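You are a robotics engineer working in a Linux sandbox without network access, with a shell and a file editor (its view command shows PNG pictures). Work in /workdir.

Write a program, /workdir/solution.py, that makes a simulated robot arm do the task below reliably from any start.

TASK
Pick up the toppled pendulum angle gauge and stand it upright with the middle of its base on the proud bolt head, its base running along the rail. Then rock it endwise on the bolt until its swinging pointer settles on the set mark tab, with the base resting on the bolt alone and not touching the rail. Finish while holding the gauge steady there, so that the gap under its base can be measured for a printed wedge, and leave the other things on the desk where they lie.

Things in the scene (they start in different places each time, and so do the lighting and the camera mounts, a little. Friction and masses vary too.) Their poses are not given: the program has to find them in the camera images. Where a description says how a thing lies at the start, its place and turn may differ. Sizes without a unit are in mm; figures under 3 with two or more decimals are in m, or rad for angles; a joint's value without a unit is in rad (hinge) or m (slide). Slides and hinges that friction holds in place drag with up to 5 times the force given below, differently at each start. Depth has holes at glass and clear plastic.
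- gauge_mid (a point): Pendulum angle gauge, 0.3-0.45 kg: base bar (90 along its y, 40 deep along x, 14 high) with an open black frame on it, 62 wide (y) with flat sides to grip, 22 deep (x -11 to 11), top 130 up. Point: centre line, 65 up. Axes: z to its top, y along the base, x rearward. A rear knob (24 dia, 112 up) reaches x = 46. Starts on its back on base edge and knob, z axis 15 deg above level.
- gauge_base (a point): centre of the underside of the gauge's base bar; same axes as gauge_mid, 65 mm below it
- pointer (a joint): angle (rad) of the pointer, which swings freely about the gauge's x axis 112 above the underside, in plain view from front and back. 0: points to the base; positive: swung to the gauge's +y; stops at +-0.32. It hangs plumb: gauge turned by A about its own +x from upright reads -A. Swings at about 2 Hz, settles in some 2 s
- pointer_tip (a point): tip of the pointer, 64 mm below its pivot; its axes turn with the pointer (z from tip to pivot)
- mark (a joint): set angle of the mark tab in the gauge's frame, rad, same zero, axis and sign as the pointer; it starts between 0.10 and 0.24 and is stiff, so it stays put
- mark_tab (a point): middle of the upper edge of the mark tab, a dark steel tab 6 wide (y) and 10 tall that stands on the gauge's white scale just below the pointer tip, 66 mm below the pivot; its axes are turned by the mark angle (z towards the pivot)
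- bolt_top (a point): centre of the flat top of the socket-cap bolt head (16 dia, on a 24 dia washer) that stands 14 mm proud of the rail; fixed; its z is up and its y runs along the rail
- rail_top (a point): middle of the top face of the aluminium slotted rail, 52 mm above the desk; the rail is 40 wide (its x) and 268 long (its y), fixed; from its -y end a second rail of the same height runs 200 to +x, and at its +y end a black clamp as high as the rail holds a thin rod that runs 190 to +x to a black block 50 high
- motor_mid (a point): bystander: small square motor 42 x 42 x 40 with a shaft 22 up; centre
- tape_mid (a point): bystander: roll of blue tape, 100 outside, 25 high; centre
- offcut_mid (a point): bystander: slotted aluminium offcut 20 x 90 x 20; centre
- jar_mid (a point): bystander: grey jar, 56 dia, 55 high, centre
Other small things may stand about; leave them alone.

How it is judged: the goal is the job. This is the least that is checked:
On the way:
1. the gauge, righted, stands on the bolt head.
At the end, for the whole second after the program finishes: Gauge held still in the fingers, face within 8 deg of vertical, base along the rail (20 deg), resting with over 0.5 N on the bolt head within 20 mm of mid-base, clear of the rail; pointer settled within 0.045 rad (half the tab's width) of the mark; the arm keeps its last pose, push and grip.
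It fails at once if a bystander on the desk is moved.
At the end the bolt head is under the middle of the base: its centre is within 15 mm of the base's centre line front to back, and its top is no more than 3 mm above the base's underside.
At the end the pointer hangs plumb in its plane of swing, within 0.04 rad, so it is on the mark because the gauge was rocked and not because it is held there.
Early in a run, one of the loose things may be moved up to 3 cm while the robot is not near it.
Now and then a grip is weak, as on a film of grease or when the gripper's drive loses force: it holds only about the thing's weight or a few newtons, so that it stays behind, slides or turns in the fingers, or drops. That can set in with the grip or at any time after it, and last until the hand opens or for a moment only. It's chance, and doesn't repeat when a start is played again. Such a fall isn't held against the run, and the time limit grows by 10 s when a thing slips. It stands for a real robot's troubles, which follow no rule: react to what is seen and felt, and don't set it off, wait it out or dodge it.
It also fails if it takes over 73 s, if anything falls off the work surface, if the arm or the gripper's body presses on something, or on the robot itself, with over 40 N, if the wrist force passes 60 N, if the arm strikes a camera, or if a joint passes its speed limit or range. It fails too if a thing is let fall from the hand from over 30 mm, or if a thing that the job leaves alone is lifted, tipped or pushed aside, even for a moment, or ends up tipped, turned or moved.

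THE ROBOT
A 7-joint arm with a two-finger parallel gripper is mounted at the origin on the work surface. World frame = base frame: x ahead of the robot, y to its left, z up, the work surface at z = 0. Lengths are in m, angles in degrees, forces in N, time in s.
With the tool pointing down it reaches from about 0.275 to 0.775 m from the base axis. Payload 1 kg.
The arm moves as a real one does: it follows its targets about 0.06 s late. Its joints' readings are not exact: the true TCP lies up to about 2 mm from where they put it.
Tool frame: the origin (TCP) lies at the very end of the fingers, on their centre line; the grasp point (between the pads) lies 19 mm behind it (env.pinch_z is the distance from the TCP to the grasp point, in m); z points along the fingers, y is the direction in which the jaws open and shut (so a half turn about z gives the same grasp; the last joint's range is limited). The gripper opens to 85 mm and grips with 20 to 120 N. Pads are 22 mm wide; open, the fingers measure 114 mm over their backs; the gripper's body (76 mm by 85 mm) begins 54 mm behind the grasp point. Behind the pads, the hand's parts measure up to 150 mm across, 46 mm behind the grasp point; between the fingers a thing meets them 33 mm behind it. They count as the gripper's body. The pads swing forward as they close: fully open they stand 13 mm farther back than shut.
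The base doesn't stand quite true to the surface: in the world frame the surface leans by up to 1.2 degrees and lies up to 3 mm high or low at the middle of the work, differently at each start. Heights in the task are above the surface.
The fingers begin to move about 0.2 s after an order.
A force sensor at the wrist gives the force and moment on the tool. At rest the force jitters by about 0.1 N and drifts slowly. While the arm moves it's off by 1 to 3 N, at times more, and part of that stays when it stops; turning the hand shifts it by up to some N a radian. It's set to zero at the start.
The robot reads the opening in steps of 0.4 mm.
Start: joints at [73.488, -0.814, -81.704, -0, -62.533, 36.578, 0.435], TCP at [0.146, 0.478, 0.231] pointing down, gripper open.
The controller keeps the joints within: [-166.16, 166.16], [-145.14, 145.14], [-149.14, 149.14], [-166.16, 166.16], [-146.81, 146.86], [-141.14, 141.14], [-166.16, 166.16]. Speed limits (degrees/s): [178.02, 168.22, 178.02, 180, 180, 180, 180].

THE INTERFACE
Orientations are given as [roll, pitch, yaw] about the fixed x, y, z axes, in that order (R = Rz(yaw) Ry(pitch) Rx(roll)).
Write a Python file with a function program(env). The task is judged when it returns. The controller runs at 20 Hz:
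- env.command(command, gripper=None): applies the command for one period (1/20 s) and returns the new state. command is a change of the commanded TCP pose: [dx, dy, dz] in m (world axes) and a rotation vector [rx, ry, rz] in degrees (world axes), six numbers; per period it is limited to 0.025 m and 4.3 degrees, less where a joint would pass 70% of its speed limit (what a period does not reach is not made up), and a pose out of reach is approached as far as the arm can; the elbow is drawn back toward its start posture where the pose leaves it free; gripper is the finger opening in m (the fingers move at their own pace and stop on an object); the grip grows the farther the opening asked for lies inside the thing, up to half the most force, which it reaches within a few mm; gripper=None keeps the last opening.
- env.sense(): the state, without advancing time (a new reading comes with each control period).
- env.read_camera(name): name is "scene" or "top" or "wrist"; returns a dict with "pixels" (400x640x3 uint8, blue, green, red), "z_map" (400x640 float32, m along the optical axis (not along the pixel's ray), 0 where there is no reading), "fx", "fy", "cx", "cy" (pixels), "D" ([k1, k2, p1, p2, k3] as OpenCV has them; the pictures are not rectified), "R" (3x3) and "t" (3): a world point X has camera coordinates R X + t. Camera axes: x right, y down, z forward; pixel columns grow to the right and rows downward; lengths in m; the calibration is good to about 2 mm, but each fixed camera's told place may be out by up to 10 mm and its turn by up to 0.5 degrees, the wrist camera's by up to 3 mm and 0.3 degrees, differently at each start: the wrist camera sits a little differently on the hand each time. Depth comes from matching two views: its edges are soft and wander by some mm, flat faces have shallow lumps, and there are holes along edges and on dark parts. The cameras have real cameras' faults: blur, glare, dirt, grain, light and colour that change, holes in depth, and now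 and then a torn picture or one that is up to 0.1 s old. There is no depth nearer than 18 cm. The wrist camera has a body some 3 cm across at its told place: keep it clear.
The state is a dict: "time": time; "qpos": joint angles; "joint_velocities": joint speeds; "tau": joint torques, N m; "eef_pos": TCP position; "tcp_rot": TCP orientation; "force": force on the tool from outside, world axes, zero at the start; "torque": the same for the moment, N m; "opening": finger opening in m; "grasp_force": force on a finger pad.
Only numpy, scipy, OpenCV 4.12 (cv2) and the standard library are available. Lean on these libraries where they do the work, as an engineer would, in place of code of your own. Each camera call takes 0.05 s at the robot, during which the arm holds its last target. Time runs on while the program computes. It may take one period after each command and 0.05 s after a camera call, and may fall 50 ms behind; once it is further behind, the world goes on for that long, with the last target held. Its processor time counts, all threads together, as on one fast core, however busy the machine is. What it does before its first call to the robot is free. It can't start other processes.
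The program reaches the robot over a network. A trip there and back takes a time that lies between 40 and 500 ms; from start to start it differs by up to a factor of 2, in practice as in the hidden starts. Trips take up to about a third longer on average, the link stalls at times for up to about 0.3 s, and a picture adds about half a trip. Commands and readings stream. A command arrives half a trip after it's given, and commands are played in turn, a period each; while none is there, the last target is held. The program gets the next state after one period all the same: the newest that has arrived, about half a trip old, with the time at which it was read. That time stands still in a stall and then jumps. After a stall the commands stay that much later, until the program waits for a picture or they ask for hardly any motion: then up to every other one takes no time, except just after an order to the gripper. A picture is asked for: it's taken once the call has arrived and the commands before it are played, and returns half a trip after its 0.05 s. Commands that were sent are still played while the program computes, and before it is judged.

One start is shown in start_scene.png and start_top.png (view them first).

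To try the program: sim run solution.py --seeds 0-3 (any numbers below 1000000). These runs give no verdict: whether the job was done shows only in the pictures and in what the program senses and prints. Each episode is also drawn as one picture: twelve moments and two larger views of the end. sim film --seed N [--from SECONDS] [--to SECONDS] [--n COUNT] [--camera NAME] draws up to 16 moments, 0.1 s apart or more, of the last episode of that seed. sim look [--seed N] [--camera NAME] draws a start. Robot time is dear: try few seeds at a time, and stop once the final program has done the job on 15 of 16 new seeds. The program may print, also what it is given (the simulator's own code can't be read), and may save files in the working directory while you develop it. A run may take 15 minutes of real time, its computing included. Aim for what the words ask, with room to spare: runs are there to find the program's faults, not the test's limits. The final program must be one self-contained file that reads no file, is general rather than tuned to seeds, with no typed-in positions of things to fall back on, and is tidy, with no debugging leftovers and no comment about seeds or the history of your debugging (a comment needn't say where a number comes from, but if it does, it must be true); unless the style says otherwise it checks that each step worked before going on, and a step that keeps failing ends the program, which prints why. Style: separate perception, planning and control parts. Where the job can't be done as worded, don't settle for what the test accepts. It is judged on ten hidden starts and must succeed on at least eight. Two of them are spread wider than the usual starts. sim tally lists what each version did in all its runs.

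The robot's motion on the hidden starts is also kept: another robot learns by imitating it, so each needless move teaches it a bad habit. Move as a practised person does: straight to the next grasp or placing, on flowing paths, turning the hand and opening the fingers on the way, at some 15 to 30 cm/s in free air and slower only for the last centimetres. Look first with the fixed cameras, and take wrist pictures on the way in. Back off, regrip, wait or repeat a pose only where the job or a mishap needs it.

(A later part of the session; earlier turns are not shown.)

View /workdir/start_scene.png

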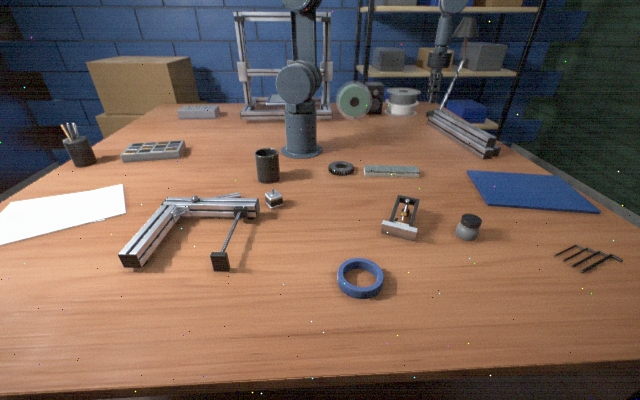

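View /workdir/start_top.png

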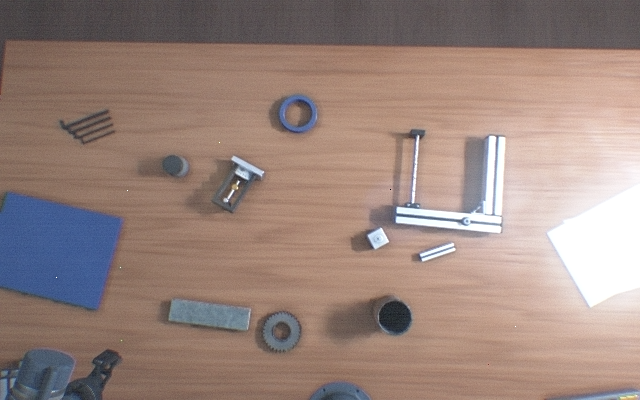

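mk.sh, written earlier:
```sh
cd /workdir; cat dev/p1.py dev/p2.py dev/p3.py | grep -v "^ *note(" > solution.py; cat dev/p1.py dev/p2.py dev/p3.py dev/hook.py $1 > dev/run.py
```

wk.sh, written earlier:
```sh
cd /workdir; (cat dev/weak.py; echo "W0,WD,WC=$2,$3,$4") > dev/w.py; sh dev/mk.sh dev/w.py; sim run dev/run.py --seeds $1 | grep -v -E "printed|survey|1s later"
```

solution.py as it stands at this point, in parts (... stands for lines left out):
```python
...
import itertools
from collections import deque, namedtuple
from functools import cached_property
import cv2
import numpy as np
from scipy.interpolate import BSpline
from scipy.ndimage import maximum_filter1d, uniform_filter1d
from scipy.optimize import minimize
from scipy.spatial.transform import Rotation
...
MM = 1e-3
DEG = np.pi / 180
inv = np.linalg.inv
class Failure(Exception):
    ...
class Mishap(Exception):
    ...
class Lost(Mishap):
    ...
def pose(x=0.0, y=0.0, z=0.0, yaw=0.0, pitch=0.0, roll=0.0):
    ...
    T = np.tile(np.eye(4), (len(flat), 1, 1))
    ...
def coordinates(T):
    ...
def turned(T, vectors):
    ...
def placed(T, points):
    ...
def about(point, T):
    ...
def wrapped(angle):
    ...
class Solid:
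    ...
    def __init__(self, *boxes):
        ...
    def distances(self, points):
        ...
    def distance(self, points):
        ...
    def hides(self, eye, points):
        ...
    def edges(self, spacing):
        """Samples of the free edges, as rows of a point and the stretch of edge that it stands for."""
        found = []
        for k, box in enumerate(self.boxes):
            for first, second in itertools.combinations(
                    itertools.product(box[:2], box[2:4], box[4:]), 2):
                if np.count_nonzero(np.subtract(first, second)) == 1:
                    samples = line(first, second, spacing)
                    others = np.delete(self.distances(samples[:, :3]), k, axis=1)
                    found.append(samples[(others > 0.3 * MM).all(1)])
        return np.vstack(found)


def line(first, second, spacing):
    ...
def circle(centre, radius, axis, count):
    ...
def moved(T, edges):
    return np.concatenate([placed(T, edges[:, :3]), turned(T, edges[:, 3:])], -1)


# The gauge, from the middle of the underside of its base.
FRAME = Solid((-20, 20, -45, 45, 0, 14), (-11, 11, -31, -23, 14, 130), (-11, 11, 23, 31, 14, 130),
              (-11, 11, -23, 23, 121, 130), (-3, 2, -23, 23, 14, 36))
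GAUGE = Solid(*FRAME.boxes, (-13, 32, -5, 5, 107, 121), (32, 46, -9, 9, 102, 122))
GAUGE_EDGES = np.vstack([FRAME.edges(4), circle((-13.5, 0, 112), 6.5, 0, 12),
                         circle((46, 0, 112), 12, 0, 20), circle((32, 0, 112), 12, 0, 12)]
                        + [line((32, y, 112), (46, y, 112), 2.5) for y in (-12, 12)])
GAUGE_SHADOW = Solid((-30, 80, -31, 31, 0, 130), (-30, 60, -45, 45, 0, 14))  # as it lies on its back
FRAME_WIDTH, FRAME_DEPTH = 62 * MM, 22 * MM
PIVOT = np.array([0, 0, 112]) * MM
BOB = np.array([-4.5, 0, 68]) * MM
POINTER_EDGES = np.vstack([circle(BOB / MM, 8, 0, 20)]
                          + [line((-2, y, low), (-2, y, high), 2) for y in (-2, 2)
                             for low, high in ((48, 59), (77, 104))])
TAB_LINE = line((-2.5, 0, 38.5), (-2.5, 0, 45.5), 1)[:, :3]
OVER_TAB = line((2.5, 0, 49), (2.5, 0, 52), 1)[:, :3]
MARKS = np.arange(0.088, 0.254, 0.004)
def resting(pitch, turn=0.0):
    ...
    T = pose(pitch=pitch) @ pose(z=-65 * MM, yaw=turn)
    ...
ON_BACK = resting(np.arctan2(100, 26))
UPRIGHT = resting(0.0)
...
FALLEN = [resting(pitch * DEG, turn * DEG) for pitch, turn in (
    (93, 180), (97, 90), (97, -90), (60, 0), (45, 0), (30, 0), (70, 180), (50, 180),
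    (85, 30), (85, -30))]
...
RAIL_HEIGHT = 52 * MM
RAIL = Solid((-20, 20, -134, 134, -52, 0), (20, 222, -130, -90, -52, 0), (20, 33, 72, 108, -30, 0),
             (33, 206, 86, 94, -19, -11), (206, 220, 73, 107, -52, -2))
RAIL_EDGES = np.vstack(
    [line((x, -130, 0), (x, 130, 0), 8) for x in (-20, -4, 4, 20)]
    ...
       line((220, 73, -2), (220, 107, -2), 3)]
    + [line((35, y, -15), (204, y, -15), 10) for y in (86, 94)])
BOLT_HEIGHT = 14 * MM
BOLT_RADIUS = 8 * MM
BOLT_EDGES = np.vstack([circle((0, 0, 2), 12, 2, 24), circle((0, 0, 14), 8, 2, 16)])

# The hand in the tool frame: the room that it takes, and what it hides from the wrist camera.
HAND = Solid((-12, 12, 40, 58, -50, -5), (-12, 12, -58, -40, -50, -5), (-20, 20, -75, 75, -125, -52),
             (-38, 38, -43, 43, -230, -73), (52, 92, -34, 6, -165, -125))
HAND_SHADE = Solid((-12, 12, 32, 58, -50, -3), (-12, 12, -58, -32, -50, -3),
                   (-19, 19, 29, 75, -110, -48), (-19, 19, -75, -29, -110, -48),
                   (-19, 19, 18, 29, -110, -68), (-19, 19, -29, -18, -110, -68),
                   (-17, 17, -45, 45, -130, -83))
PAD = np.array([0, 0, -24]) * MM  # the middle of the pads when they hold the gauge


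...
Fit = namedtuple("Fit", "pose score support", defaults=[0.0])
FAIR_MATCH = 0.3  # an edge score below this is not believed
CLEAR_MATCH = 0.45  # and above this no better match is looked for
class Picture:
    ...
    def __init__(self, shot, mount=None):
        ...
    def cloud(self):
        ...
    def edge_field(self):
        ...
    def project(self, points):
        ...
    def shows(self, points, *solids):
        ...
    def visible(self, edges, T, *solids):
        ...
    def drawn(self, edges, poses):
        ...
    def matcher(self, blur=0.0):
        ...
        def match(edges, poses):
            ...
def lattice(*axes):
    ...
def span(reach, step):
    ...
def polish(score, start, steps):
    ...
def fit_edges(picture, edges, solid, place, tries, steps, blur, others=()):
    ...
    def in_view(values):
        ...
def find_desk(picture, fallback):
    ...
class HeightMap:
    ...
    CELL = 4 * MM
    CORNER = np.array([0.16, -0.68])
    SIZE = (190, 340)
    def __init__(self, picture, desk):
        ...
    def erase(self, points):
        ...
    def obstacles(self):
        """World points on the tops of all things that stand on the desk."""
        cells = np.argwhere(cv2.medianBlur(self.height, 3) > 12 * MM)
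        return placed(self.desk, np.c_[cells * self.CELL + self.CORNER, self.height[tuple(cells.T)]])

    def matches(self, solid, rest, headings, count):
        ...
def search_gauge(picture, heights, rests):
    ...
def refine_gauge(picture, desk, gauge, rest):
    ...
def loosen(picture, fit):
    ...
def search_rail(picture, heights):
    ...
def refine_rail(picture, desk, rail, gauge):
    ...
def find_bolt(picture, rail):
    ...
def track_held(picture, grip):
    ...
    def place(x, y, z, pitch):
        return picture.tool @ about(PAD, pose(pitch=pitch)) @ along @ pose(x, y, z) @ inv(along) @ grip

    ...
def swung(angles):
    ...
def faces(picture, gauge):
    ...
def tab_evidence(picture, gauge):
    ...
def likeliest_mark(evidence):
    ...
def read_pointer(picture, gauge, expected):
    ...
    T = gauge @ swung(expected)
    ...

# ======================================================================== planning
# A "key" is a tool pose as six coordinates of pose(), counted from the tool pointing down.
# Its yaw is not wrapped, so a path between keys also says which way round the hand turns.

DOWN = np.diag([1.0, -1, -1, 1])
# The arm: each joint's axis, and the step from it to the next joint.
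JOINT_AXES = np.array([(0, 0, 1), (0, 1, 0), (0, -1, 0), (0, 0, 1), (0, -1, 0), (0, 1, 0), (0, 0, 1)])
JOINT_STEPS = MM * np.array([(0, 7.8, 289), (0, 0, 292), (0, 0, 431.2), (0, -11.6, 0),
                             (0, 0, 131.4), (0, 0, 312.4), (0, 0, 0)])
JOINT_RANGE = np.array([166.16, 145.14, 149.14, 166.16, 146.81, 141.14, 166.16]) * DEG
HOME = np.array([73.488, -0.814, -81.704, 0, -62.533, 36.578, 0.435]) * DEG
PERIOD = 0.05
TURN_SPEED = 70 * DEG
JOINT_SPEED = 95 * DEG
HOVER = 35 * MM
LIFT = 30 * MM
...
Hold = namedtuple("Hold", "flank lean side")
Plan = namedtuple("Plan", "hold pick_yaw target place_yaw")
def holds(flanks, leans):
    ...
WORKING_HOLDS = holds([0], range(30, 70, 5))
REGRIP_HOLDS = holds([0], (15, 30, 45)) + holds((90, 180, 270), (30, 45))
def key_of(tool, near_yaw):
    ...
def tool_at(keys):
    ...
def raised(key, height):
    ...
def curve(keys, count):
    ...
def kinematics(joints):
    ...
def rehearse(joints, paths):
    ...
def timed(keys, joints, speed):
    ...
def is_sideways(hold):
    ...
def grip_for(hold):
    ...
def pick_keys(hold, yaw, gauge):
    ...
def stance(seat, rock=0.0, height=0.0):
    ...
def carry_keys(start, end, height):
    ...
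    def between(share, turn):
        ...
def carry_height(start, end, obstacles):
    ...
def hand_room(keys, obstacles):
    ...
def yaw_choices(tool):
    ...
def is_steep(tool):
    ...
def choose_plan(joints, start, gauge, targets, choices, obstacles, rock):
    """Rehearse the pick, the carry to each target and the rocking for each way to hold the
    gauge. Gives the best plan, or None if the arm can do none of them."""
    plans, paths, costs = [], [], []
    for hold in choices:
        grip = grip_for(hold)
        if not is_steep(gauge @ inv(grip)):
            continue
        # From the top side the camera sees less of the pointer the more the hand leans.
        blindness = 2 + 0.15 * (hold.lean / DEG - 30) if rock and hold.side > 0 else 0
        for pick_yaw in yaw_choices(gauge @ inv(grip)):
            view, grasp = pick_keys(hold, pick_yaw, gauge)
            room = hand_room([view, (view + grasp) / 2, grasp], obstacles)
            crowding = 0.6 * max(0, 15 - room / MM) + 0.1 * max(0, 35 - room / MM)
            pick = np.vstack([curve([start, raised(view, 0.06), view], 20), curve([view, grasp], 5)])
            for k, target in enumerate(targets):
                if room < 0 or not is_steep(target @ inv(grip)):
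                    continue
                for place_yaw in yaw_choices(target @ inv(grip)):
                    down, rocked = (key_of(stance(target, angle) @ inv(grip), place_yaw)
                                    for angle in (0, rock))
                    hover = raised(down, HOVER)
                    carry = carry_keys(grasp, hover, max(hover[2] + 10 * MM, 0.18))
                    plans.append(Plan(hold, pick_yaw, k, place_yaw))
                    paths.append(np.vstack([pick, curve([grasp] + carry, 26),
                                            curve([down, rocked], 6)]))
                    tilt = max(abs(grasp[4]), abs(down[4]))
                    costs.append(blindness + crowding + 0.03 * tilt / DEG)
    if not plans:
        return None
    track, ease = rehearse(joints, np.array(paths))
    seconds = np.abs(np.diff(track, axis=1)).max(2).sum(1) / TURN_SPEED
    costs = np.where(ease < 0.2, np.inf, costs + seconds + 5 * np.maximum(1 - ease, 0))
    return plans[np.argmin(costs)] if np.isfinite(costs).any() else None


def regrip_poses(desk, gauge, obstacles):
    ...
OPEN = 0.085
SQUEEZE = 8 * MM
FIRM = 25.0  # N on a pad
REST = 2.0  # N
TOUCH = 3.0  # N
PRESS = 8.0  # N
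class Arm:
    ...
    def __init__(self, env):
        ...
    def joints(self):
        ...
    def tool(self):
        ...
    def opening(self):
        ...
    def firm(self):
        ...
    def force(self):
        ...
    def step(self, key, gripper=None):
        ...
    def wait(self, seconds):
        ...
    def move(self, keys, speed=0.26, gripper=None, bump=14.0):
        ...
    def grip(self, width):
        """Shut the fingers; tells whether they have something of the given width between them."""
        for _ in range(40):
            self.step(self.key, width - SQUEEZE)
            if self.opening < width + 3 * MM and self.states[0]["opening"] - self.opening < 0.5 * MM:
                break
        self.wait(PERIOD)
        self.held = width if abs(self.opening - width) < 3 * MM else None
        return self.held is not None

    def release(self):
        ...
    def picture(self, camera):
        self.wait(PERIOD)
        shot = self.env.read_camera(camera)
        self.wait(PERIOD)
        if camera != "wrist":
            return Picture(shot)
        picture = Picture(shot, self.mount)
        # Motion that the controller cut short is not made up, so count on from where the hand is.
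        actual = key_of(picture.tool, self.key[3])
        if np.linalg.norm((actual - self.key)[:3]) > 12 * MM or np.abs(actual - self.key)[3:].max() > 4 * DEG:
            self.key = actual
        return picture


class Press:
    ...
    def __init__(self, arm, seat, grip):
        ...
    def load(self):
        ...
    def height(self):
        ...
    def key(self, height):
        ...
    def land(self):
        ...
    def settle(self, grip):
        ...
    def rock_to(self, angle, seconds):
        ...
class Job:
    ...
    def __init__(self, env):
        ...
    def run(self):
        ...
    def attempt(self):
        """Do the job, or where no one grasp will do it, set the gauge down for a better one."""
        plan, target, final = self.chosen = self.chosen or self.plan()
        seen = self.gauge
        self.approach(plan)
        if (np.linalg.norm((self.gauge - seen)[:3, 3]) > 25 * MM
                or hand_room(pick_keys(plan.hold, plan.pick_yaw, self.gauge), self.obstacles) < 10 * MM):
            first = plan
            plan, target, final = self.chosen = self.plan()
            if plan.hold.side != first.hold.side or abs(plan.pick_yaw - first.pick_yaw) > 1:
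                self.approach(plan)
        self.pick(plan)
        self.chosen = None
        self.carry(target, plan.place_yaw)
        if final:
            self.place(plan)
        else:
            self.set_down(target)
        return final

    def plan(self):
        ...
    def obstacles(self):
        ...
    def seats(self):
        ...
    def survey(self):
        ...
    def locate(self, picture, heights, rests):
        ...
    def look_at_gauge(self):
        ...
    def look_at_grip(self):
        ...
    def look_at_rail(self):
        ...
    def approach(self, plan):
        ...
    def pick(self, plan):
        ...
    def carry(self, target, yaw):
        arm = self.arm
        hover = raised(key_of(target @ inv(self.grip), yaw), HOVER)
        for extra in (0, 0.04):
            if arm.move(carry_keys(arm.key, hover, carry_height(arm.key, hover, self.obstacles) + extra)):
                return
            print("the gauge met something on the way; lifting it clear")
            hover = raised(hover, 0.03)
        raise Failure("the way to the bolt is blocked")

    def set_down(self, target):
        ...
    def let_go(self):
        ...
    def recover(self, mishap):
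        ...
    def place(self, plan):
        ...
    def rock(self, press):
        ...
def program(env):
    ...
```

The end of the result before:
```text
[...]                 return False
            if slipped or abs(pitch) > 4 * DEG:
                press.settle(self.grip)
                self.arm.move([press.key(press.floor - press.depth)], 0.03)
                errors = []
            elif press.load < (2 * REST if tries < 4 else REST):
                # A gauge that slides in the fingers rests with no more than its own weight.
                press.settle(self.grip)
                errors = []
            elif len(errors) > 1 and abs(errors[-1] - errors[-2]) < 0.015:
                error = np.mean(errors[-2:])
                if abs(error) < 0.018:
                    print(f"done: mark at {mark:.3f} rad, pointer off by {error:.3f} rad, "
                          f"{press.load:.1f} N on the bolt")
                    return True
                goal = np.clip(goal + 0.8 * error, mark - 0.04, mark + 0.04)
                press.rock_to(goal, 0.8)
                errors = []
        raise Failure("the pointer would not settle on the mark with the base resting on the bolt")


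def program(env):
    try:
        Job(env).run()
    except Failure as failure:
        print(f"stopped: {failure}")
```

```bash
cd /workdir && cat dev/wk.sh dev/mk.sh dev/hook.py; ls dev; awk 'length>100 {print FILENAME": "FNR": "length}' dev/p?.py; sh dev/wk.sh 23 75 999 0.06198
```

```text
cd /workdir; (cat dev/weak.py; echo "W0,WD,WC=$2,$3,$4") > dev/w.py; sh dev/mk.sh dev/w.py; sim run dev/run.py --seeds $1 | grep -v -E "printed|survey|1s later|drawn|run$"
cd /workdir; cat dev/p1.py dev/p2.py dev/p3.py | grep -v "^ *note(" > solution.py; cat dev/p1.py dev/p2.py dev/p3.py dev/hook.py $1 > dev/run.py

import pickle as _pk, os as _os
_LOG={'steps':[],'pics':[],'notes':[]}
def note(kind,**k):
    _LOG['notes'].append((len(_LOG['pics'])-1,kind,k));t=_LOG['pics'][-1][2]['time']
    if kind=='plan':
        p=k['plan'];print('%.1f plan'%t,p and '%s%d flank %d pick %d target %d place %d'%('TB'[p.hold.side<0],round(p.hold.lean/DEG),round(p.hold.flank/DEG),p.pick_yaw/DEG,p.target,p.place_yaw/DEG));return
    if kind=='mark': e=k['evidence'];print('%.1f mark %.3f ev %.2f rival %.2f'%(t,MARKS[e.argmax()],e.max(),e[abs(MARKS-MARKS[e.argmax()])>.05].max()));return
    o='%.1f %s '%(t,kind)+' '.join('%s=%.3f'%(a,b*(1e3 if a in('x','y','floor','depth') else 1)) for a,b in k.items() if np.ndim(b)==0)
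    if 'prior' in k: o+=' d='+str((coordinates(inv(k['prior'])@k.get('grip',k.get('gauge',k.get('rail'))))*([1e3]*3+[1/DEG]*3)).round(1).tolist())
    print(o)
class _Env:
    def __init__(s,e): s.e=e;s.pinch_z=e.pinch_z;s.cmd=np.array(e.sense()['eef_pos'])
    def sense(s): return s.e.sense()
    def command(s,c,gripper=None):
        st=s.e.command(c,gripper);s.cmd=s.cmd+c[:3];_LOG['steps'].append((st,s.cmd,gripper));return st
    def read_camera(s,n):
        c=s.e.read_camera(n);_LOG['pics'].append((n,c,s.e.sense()));return c
_prog=program
def program(env):
    try:
        e=WRAP(_Env(env));_prog(e)
        print('end at %.1f'%e.sense()['time'],e.sense()['force'].round(1),e.sense()['grasp_force'])
        for _ in range(22): st=e.command(np.zeros(6))
        print('1s later',st['force'].round(1),st['grasp_force']);e.read_camera('scene');e.read_camera('wrist')
    finally:
        for k in range(1000):
            try: f=open('data/r%03d.pkl'%k,'xb');break
            except FileExistsError: pass
        for n,c,s in _LOG['pics']: c['z_map']=c['z_map'].astype('f4')
        _pk.dump(_LOG,f);f.close();print('log',k)
WRAP=lambda e:e
arm.py
cal.py
ends.py
explore.py
feas.py
grab.py
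hook.py
kin.py
lib.py
m.py
mk.sh
n.py
o.png
o2.png
p1.py
p2.py
p3.py
run.py
show.py
steps.py
strips.py
t1.py
t2.py
t3.py
t4.py
t5.py
v.py
w.py
weak.py
wk.sh
dev/p1.py: 96: 103
dev/p1.py: 133: 101
dev/p1.py: 175: 101
dev/p1.py: 351: 101
dev/p1.py: 464: 103
dev/p2.py: 9: 102
dev/p2.py: 198: 101
dev/p3.py: 76: 101
dev/p3.py: 98: 110
dev/p3.py: 185: 105
dev/p3.py: 328: 106
dev/p3.py: 389: 102
dev/p3.py: 404: 162
seed 23: ran (46.12 s, 1.42 s of it while the program computed)
  peaks (forces smoothed over 0.04 s; joint_speed as a share of its limit): {'wrist_N': 15.6, 'joint_speed': 0.45}
    0.6 locate score=0.438
    0.6 plan T45 flank 0 pick 108 target 0 place -11
    4.1 view score=0.500 d=[-11.8, -3.1, -16.2, 0.2, 0.3, -0.2]
    7.3 held score=0.568 d=[4.2, -0.7, -1.8, -0.0, -0.8, 0.0]
    WEAK at 9.525 [0.586 0.023 0.21 ]
    the gauge has left the fingers; picking it up again
    13.4 locate score=0.445
    13.4 plan None
    13.4 plan B30 flank 180 pick -9 target 5 place -62
    16.0 view score=0.573 d=[5.1, 4.1, 1.6, -1.1, -2.3, 0.3]
    19.4 held score=0.518 d=[-8.4, -0.9, -1.5, -0.0, 2.7, 0.0]
    22.3 held score=0.529 d=[-0.1, 0.2, 0.3, -0.0, -0.0, 0.0]
    22.3 plan B65 flank 0 pick 117 target 1 place -11
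    30.2 view score=0.482 d=[-2.4, 1.7, 0.6, -0.2, -0.1, 0.1]
    33.6 held score=0.536 d=[2.5, 0.7, -3.1, -0.0, 0.8, 0.0]
    36.7 held score=0.535 d=[0.0, 0.0, -0.4, 0.0, 0.0, 0.0]
    36.7 rail score=0.675 d=[0.5, 6.2, 7.0, 0.6, 0.4, -0.4]
    36.7 mark 0.216 ev 4.49 rival 0.15
    36.7 land floor=-3.382
    42.2 held score=0.545 d=[0.4, -0.1, 0.4, -0.0, -0.2, 0.0]
    42.2 rock mark=0.215 plumb=0.215 pointer=0.221 score=0.374 x=0.333 y=0.773 pitch=-0.002 load=5.085 floor=-3.745 depth=2.077
    42.9 held score=0.546 d=[0.1, -0.0, -0.1, 0.0, 0.0, 0.0]
    42.9 rock mark=0.215 plumb=0.215 pointer=0.221 score=0.364 x=0.390 y=0.775 pitch=-0.001 load=10.480 floor=-3.738 depth=1.999
    done: mark at 0.215 rad, pointer off by -0.006 rad, 10.5 N on the bolt
    end at 43.0 [-3.5 -5.3  6.1] 66.58405065536499
    log 41
```

```bash
cd /workdir && cat dev/weak.py; sh dev/wk.sh 22-23 140 999 0.06197
```

```text
class _Weak:
    def __init__(s,e): s.e=e;s.n=None;s.done=False;s.g=None;s.pinch_z=e.pinch_z
    def sense(s): return s.e.sense()
    def read_camera(s,n): return s.e.read_camera(n)
    def command(s,c,gripper=None):
        if gripper is not None: s.g=gripper
        if s.n is None and s.g is not None and s.g<.06: s.n=0
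        if s.n is not None and not s.done:
            s.n+=1
            if s.g==OPEN or s.n>W0+WD: s.done=True;gripper=s.g
            elif s.n>=W0:
                if s.n==W0: print('WEAK at',s.e.sense()['time'],s.e.sense()['eef_pos'].round(3))
                gripper=WC
        st=s.e.command(c,gripper)
        if s.n and not s.done and s.n>W0+12 and st['grasp_force']<.3:
            s.z=getattr(s,'z',0)+1
            if s.z>3: s.done=True
            if s.done: st=s.e.command(np.zeros(6),s.g)
        else: s.z=0
        return st
WRAP=_Weak
seed 22: ran (22.81 s, 0.8 s of it while the program computed)
  peaks (forces smoothed over 0.04 s; joint_speed as a share of its limit): {'wrist_N': 10.73, 'joint_speed': 0.33}
    0.7 locate score=0.469
    0.7 plan B50 flank 0 pick -91 target 0 place -175
    4.7 view score=0.479 d=[-4.6, -3.3, 1.4, 0.2, 0.4, 0.0]
    8.0 held score=0.522 d=[1.9, 0.6, -0.4, 0.0, -0.6, 0.0]
    11.5 held score=0.556 d=[-0.5, -0.1, -0.1, -0.0, 1.2, 0.0]
    11.5 rail score=0.775 d=[4.4, 5.9, 4.2, 0.4, 0.4, -0.0]
    WEAK at 13.7667 [ 0.587 -0.209  0.156]
    11.5 mark 0.216 ev 2.09 rival 0.01
    11.5 land floor=-0.827
    16.6 held score=0.449 d=[1.2, 0.4, 4.1, 0.0, 0.9, 0.0]
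    16.6 rock mark=0.216 plumb=0.214 pointer=0.220 score=0.313 x=0.374 y=2.926 pitch=0.020 load=1.138 floor=-4.784 depth=1.264
    17.5 held score=0.462 d=[-0.9, 0.1, -0.4, -0.0, 0.9, 0.0]
    17.5 rock mark=0.216 plumb=0.217 pointer=0.223 score=0.292 x=-1.894 y=0.980 pitch=0.018 load=0.809 floor=-2.418 depth=1.727
    18.2 held score=0.475 d=[0.4, 0.1, 0.6, 0.0, 0.0, 0.0]
    18.2 rock mark=0.216 plumb=0.215 pointer=0.223 score=0.273 x=2.270 y=0.739 pitch=-0.001 load=1.629 floor=-3.837 depth=2.196
    18.9 held score=0.479 d=[-0.0, -0.0, 0.0, -0.0, -0.0, 0.0]
    18.9 rock mark=0.216 plumb=0.217 pointer=0.221 score=0.284 x=2.331 y=0.407 pitch=-0.003 load=9.296 floor=-3.693 depth=2.194
    19.6 held score=0.477 d=[0.2, 0.0, 0.0, -0.0, -0.1, 0.0]
    19.6 rock mark=0.216 plumb=0.217 pointer=0.219 score=0.278 x=2.244 y=0.476 pitch=-0.005 load=9.075 floor=-3.666 depth=2.125
    done: mark at 0.216 rad, pointer off by -0.004 rad, 9.1 N on the bolt
    end at 19.6 [1.6 3.5 5.9] 6.429317370057106
    log 43
seed 23: ran (20.58 s, 0.85 s of it while the program computed)
  peaks (forces smoothed over 0.04 s; joint_speed as a share of its limit): {'wrist_N': 9.42, 'joint_speed': 0.43}
    0.6 locate score=0.438
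    0.6 plan T45 flank 0 pick 108 target 0 place -11
    4.2 view score=0.506 d=[-11.8, -3.1, -16.2, 0.1, 0.3, -0.1]
    7.3 held score=0.598 d=[4.1, -0.7, -2.0, 0.0, -0.7, 0.0]
    10.9 held score=0.433 d=[1.8, -0.2, -2.4, -0.0, 0.6, 0.0]
    10.9 rail score=0.629 d=[-4.3, 6.8, 6.2, 0.2, 0.4, -0.1]
    WEAK at 13.3167 [ 0.691 -0.118  0.164]
    10.9 mark 0.212 ev 0.89 rival 0.00
    10.9 land floor=-2.731
    16.6 held score=0.440 d=[-2.2, 0.2, 1.7, 0.0, 2.4, 0.0]
    16.6 rock mark=0.213 plumb=0.213 pointer=0.213 score=0.000 x=0.225 y=2.173 pitch=-0.001 load=7.592 floor=-5.078 depth=2.500
    17.4 held score=0.450 d=[-2.3, 0.0, 2.3, 0.0, 2.6, 0.0]
    17.4 rock mark=0.213 plumb=0.214 pointer=0.214 score=0.000 x=0.411 y=1.794 pitch=-0.002 load=9.159 floor=-6.249 depth=2.500
    done: mark at 0.213 rad, pointer off by 0.000 rad, 9.2 N on the bolt
    end at 17.4 [-1.9  0.4 10.4] 4.521356709301472
    log 42
```

```bash
cd /workdir && python3 - <<'E'
import re
def sub(f,a,b):
    s=open(f).read(); assert s.count(a)==1,(f,a); open(f,'w').write(s.replace(a,b))
p1,p2,p3='dev/p1.py','dev/p2.py','dev/p3.py'
sub(p1,'''        """Samples of the free edges, as rows of a point and the stretch of edge that it stands for."""''','''        """Samples of the free edges: rows of a point and the stretch of edge that it stands for."""''')
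sub(p1,'''GAUGE_SHADOW = Solid((-30, 80, -31, 31, 0, 130), (-30, 60, -45, 45, 0, 14))  # as it lies on its back''','''# The gauge on its back, with the space under and over it.
GAUGE_SHADOW = Solid((-30, 80, -31, 31, 0, 130), (-30, 60, -45, 45, 0, 14))''')
sub(p1,'''HAND = Solid((-12, 12, 40, 58, -50, -5), (-12, 12, -58, -40, -50, -5), (-20, 20, -75, 75, -125, -52),
             (-38, 38, -43, 43, -230, -73), (52, 92, -34, 6, -165, -125))''','''HAND = Solid((-12, 12, 40, 58, -50, -5), (-12, 12, -58, -40, -50, -5),
             (-20, 20, -75, 75, -125, -52), (-38, 38, -43, 43, -230, -73),
             (52, 92, -34, 6, -165, -125))''')
sub(p1,'''        return placed(self.desk, np.c_[cells * self.CELL + self.CORNER, self.height[tuple(cells.T)]])''','''        tops = self.height[tuple(cells.T)]
        return placed(self.desk, np.c_[cells * self.CELL + self.CORNER, tops])''')
sub(p1,'''        return picture.tool @ about(PAD, pose(pitch=pitch)) @ along @ pose(x, y, z) @ inv(along) @ grip''','''        slide = along @ pose(x, y, z) @ inv(along)
        return picture.tool @ about(PAD, pose(pitch=pitch)) @ slide @ grip''')
sub(p2,'''JOINT_AXES = np.array([(0, 0, 1), (0, 1, 0), (0, -1, 0), (0, 0, 1), (0, -1, 0), (0, 1, 0), (0, 0, 1)])''','''JOINT_AXES = np.array([(0, 0, 1), (0, 1, 0), (0, -1, 0), (0, 0, 1),
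                       (0, -1, 0), (0, 1, 0), (0, 0, 1)])''')
sub(p2,'''            pick = np.vstack([curve([start, raised(view, 0.06), view], 20), curve([view, grasp], 5)])''','''            pick = np.vstack([curve([start, raised(view, 0.06), view], 20),
                              curve([view, grasp], 5)])''')
sub(p3,'''            if self.opening < width + 3 * MM and self.states[0]["opening"] - self.opening < 0.5 * MM:
''','''            stopped = self.states[0]["opening"] - self.opening < 0.5 * MM
            if stopped and self.opening < width + 3 * MM:
''')
sub(p3,'''        if np.linalg.norm((actual - self.key)[:3]) > 12 * MM or np.abs(actual - self.key)[3:].max() > 4 * DEG:
''','''        short = actual - self.key
        if np.linalg.norm(short[:3]) > 12 * MM or np.abs(short[3:]).max() > 4 * DEG:
''')
sub(p3,'''        if (np.linalg.norm((self.gauge - seen)[:3, 3]) > 25 * MM
                or hand_room(pick_keys(plan.hold, plan.pick_yaw, self.gauge), self.obstacles) < 10 * MM):
''','''        room = hand_room(pick_keys(plan.hold, plan.pick_yaw, self.gauge), self.obstacles)
        if np.linalg.norm((self.gauge - seen)[:3, 3]) > 25 * MM or room < 10 * MM:
''')
sub(p3,'''            if arm.move(carry_keys(arm.key, hover, carry_height(arm.key, hover, self.obstacles) + extra)):
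''','''            height = carry_height(arm.key, hover, self.obstacles) + extra
            if arm.move(carry_keys(arm.key, hover, height)):
''')
E
sh dev/mk.sh; awk 'length>100 {print FILENAME": "FNR": "$0}' solution.py; python3 -m pyflakes solution.py 2>&1 | head; grep -n -i -E "seed|debug|note\(" solution.py
python3 - <<'E'
import ast,re
s=open('/workdir/solution.py').read();t=ast.parse(s)
names=[]
for n in ast.walk(t):
    if isinstance(n,(ast.FunctionDef,ast.ClassDef)): names.append(n.name)
for n in t.body:
    if isinstance(n,ast.Assign):
        names+=[x.id for x in ast.walk(n.targets[0]) if isinstance(x,ast.Name)]
print([n for n in names if len(re.findall(r'\b'+n+r'\b',s))<2])
E
sim --help 2>&1 | head -30; cat dev/ends.py
```

```text
solution.py: 1153:         """Rock the standing gauge until the pointer rests on the mark. False if it loses its seat."""
[]
usage: sim [-h] {run,look,film,tally} ...

positional arguments:
  {run,look,film,tally}

options:
  -h, --help            show this help message and exit
exec(open('dev/lib.py').read())
o=[]
for k in map(int,sys.argv[1:]):
    L=load(k);N={kind:n for i,kind,n in L['notes']}
    if 'rail' not in N or L['pics'][-2][0]!='scene': continue
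    p=pic(L,-2);w=pic(L,-1);g0=w.tool@N['held']['grip'];r0=N['rail']['rail'];T=lattice(span(.02,.002),span(.02,.002),span(.02,.004))
    r=fit_edges(p,RAIL_EDGES,RAIL,lambda x,y,z:pose(x,y,z)@r0,T,(MM,MM,MM),.7,[(GAUGE,g0)]);sh=r.pose@inv(r0)
    k0=inv(r.pose@N['rail']['bolt'])@sh@g0;sh=pose(z=placed(inv(k0),np.array([[0,.008*np.sign(k0[0,0]),0]]))[0,2])@sh
    g=fit_edges(p,GAUGE_EDGES,GAUGE,lambda x,y,z:sh@g0@pose(x,y,z*0),lattice(span(.008,.002),span(.008,.001),[0]),(MM,MM,MM),.7)
    rel=coordinates(inv(r.pose@N['rail']['bolt'])@g.pose);low=placed(inv(r.pose)@g.pose,FRAME.corners[:8])[:,2].min()
    print(k,'rail %.2f gauge %.2f'%(r.score,g.score),rel*([1e3]*3+[1/DEG]*3),'low %.1f'%(low*1e3))
    u,v=p.project(placed(g.pose,np.array([[0,0,.05]])))[0].astype(int)
    a=cv2.resize(p.pixels[v-40:v+30,u-35:u+35],(420,420),interpolation=cv2.INTER_CUBIC)
    u,v=w.project(placed(g0,np.array([[0,0,.045]])))[0].astype(int)
    b=cv2.resize(w.pixels[v-50:v+50,u-25:u+25],(210,420),interpolation=cv2.INTER_CUBIC);im=(255*(np.hstack([a,b])/255.)**.7).astype('u1');cv2.putText(im,str(k),(5,25),0,.8,(0,0,255),2);o.append(im)
o+=[o[0]*0]*(-len(o)%3)
cv2.imwrite('dev/o.png',np.vstack([np.hstack(o[i:i+3]) for i in range(0,len(o),3)]))
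```

```bash
cd /workdir && sed -i 's/"""Rock the standing gauge until the pointer rests on the mark. False if it loses its seat."""/"""Rock the gauge until the pointer rests on the mark. False if it loses its seat."""/' dev/p3.py && sh dev/mk.sh && sim run solution.py --seeds 100-107
```

```text
seed 100: ran (18.21 s, 1.17 s of it while the program computed)
  peaks (forces smoothed over 0.04 s; joint_speed as a share of its limit): {'wrist_N': 19.05, 'joint_speed': 0.5}
  printed:
    done: mark at 0.195 rad, pointer off by -0.011 rad, 13.3 N on the bolt
seed 101: ran (18.31 s, 0.61 s of it while the program computed)
  peaks (forces smoothed over 0.04 s; joint_speed as a share of its limit): {'wrist_N': 18.33, 'joint_speed': 0.3}
  printed:
    done: mark at 0.201 rad, pointer off by -0.001 rad, 19.6 N on the bolt
seed 102: ran (18.58 s, 1.48 s of it while the program computed)
  peaks (forces smoothed over 0.04 s; joint_speed as a share of its limit): {'wrist_N': 16.2, 'joint_speed': 0.35}
  printed:
    done: mark at 0.110 rad, pointer off by 0.002 rad, 14.5 N on the bolt
seed 103: ran (17.72 s, 0.72 s of it while the program computed)
  peaks (forces smoothed over 0.04 s; joint_speed as a share of its limit): {'wrist_N': 13.32, 'joint_speed': 0.49}
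  printed:
    done: mark at 0.119 rad, pointer off by -0.011 rad, 5.6 N on the bolt
seed 104: ran (16.67 s, 0.62 s of it while the program computed)
  peaks (forces smoothed over 0.04 s; joint_speed as a share of its limit): {'wrist_N': 10.39, 'joint_speed': 0.48}
  printed:
    done: mark at 0.133 rad, pointer off by 0.003 rad, 10.6 N on the bolt
seed 105: ran (18.65 s, 1.23 s of it while the program computed)
  peaks (forces smoothed over 0.04 s; joint_speed as a share of its limit): {'wrist_N': 15.67, 'joint_speed': 0.39}
  printed:
    done: mark at 0.198 rad, pointer off by -0.015 rad, 9.2 N on the bolt
seed 106: ran (17.74 s, 0.76 s of it while the program computed)
  peaks (forces smoothed over 0.04 s; joint_speed as a share of its limit): {'wrist_N': 20.27, 'joint_speed': 0.5}
  printed:
    done: mark at 0.197 rad, pointer off by -0.010 rad, 22.9 N on the bolt
seed 107: ran (20.17 s, 0.81 s of it while the program computed)
  peaks (forces smoothed over 0.04 s; joint_speed as a share of its limit): {'wrist_N': 18.1, 'joint_speed': 0.42}
  printed:
    done: mark at 0.218 rad, pointer off by -0.010 rad, 16.8 N on the bolt
seed 100 drawn, picture: /workdir/pics/film_61_100.png
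seed 101 drawn, picture: /workdir/pics/film_61_101.png
seed 102 drawn, picture: /workdir/pics/film_61_102.png
seed 103 drawn, picture: /workdir/pics/film_61_103.png
seed 104 drawn, picture: /workdir/pics/film_61_104.png
seed 105 drawn, picture: /workdir/pics/film_61_105.png
seed 106 drawn, picture: /workdir/pics/film_61_106.png
seed 107 drawn, picture: /workdir/pics/film_61_107.png
8 run
```

View /workdir/pics/film_61_100.png

View /workdir/pics/film_61_103.png

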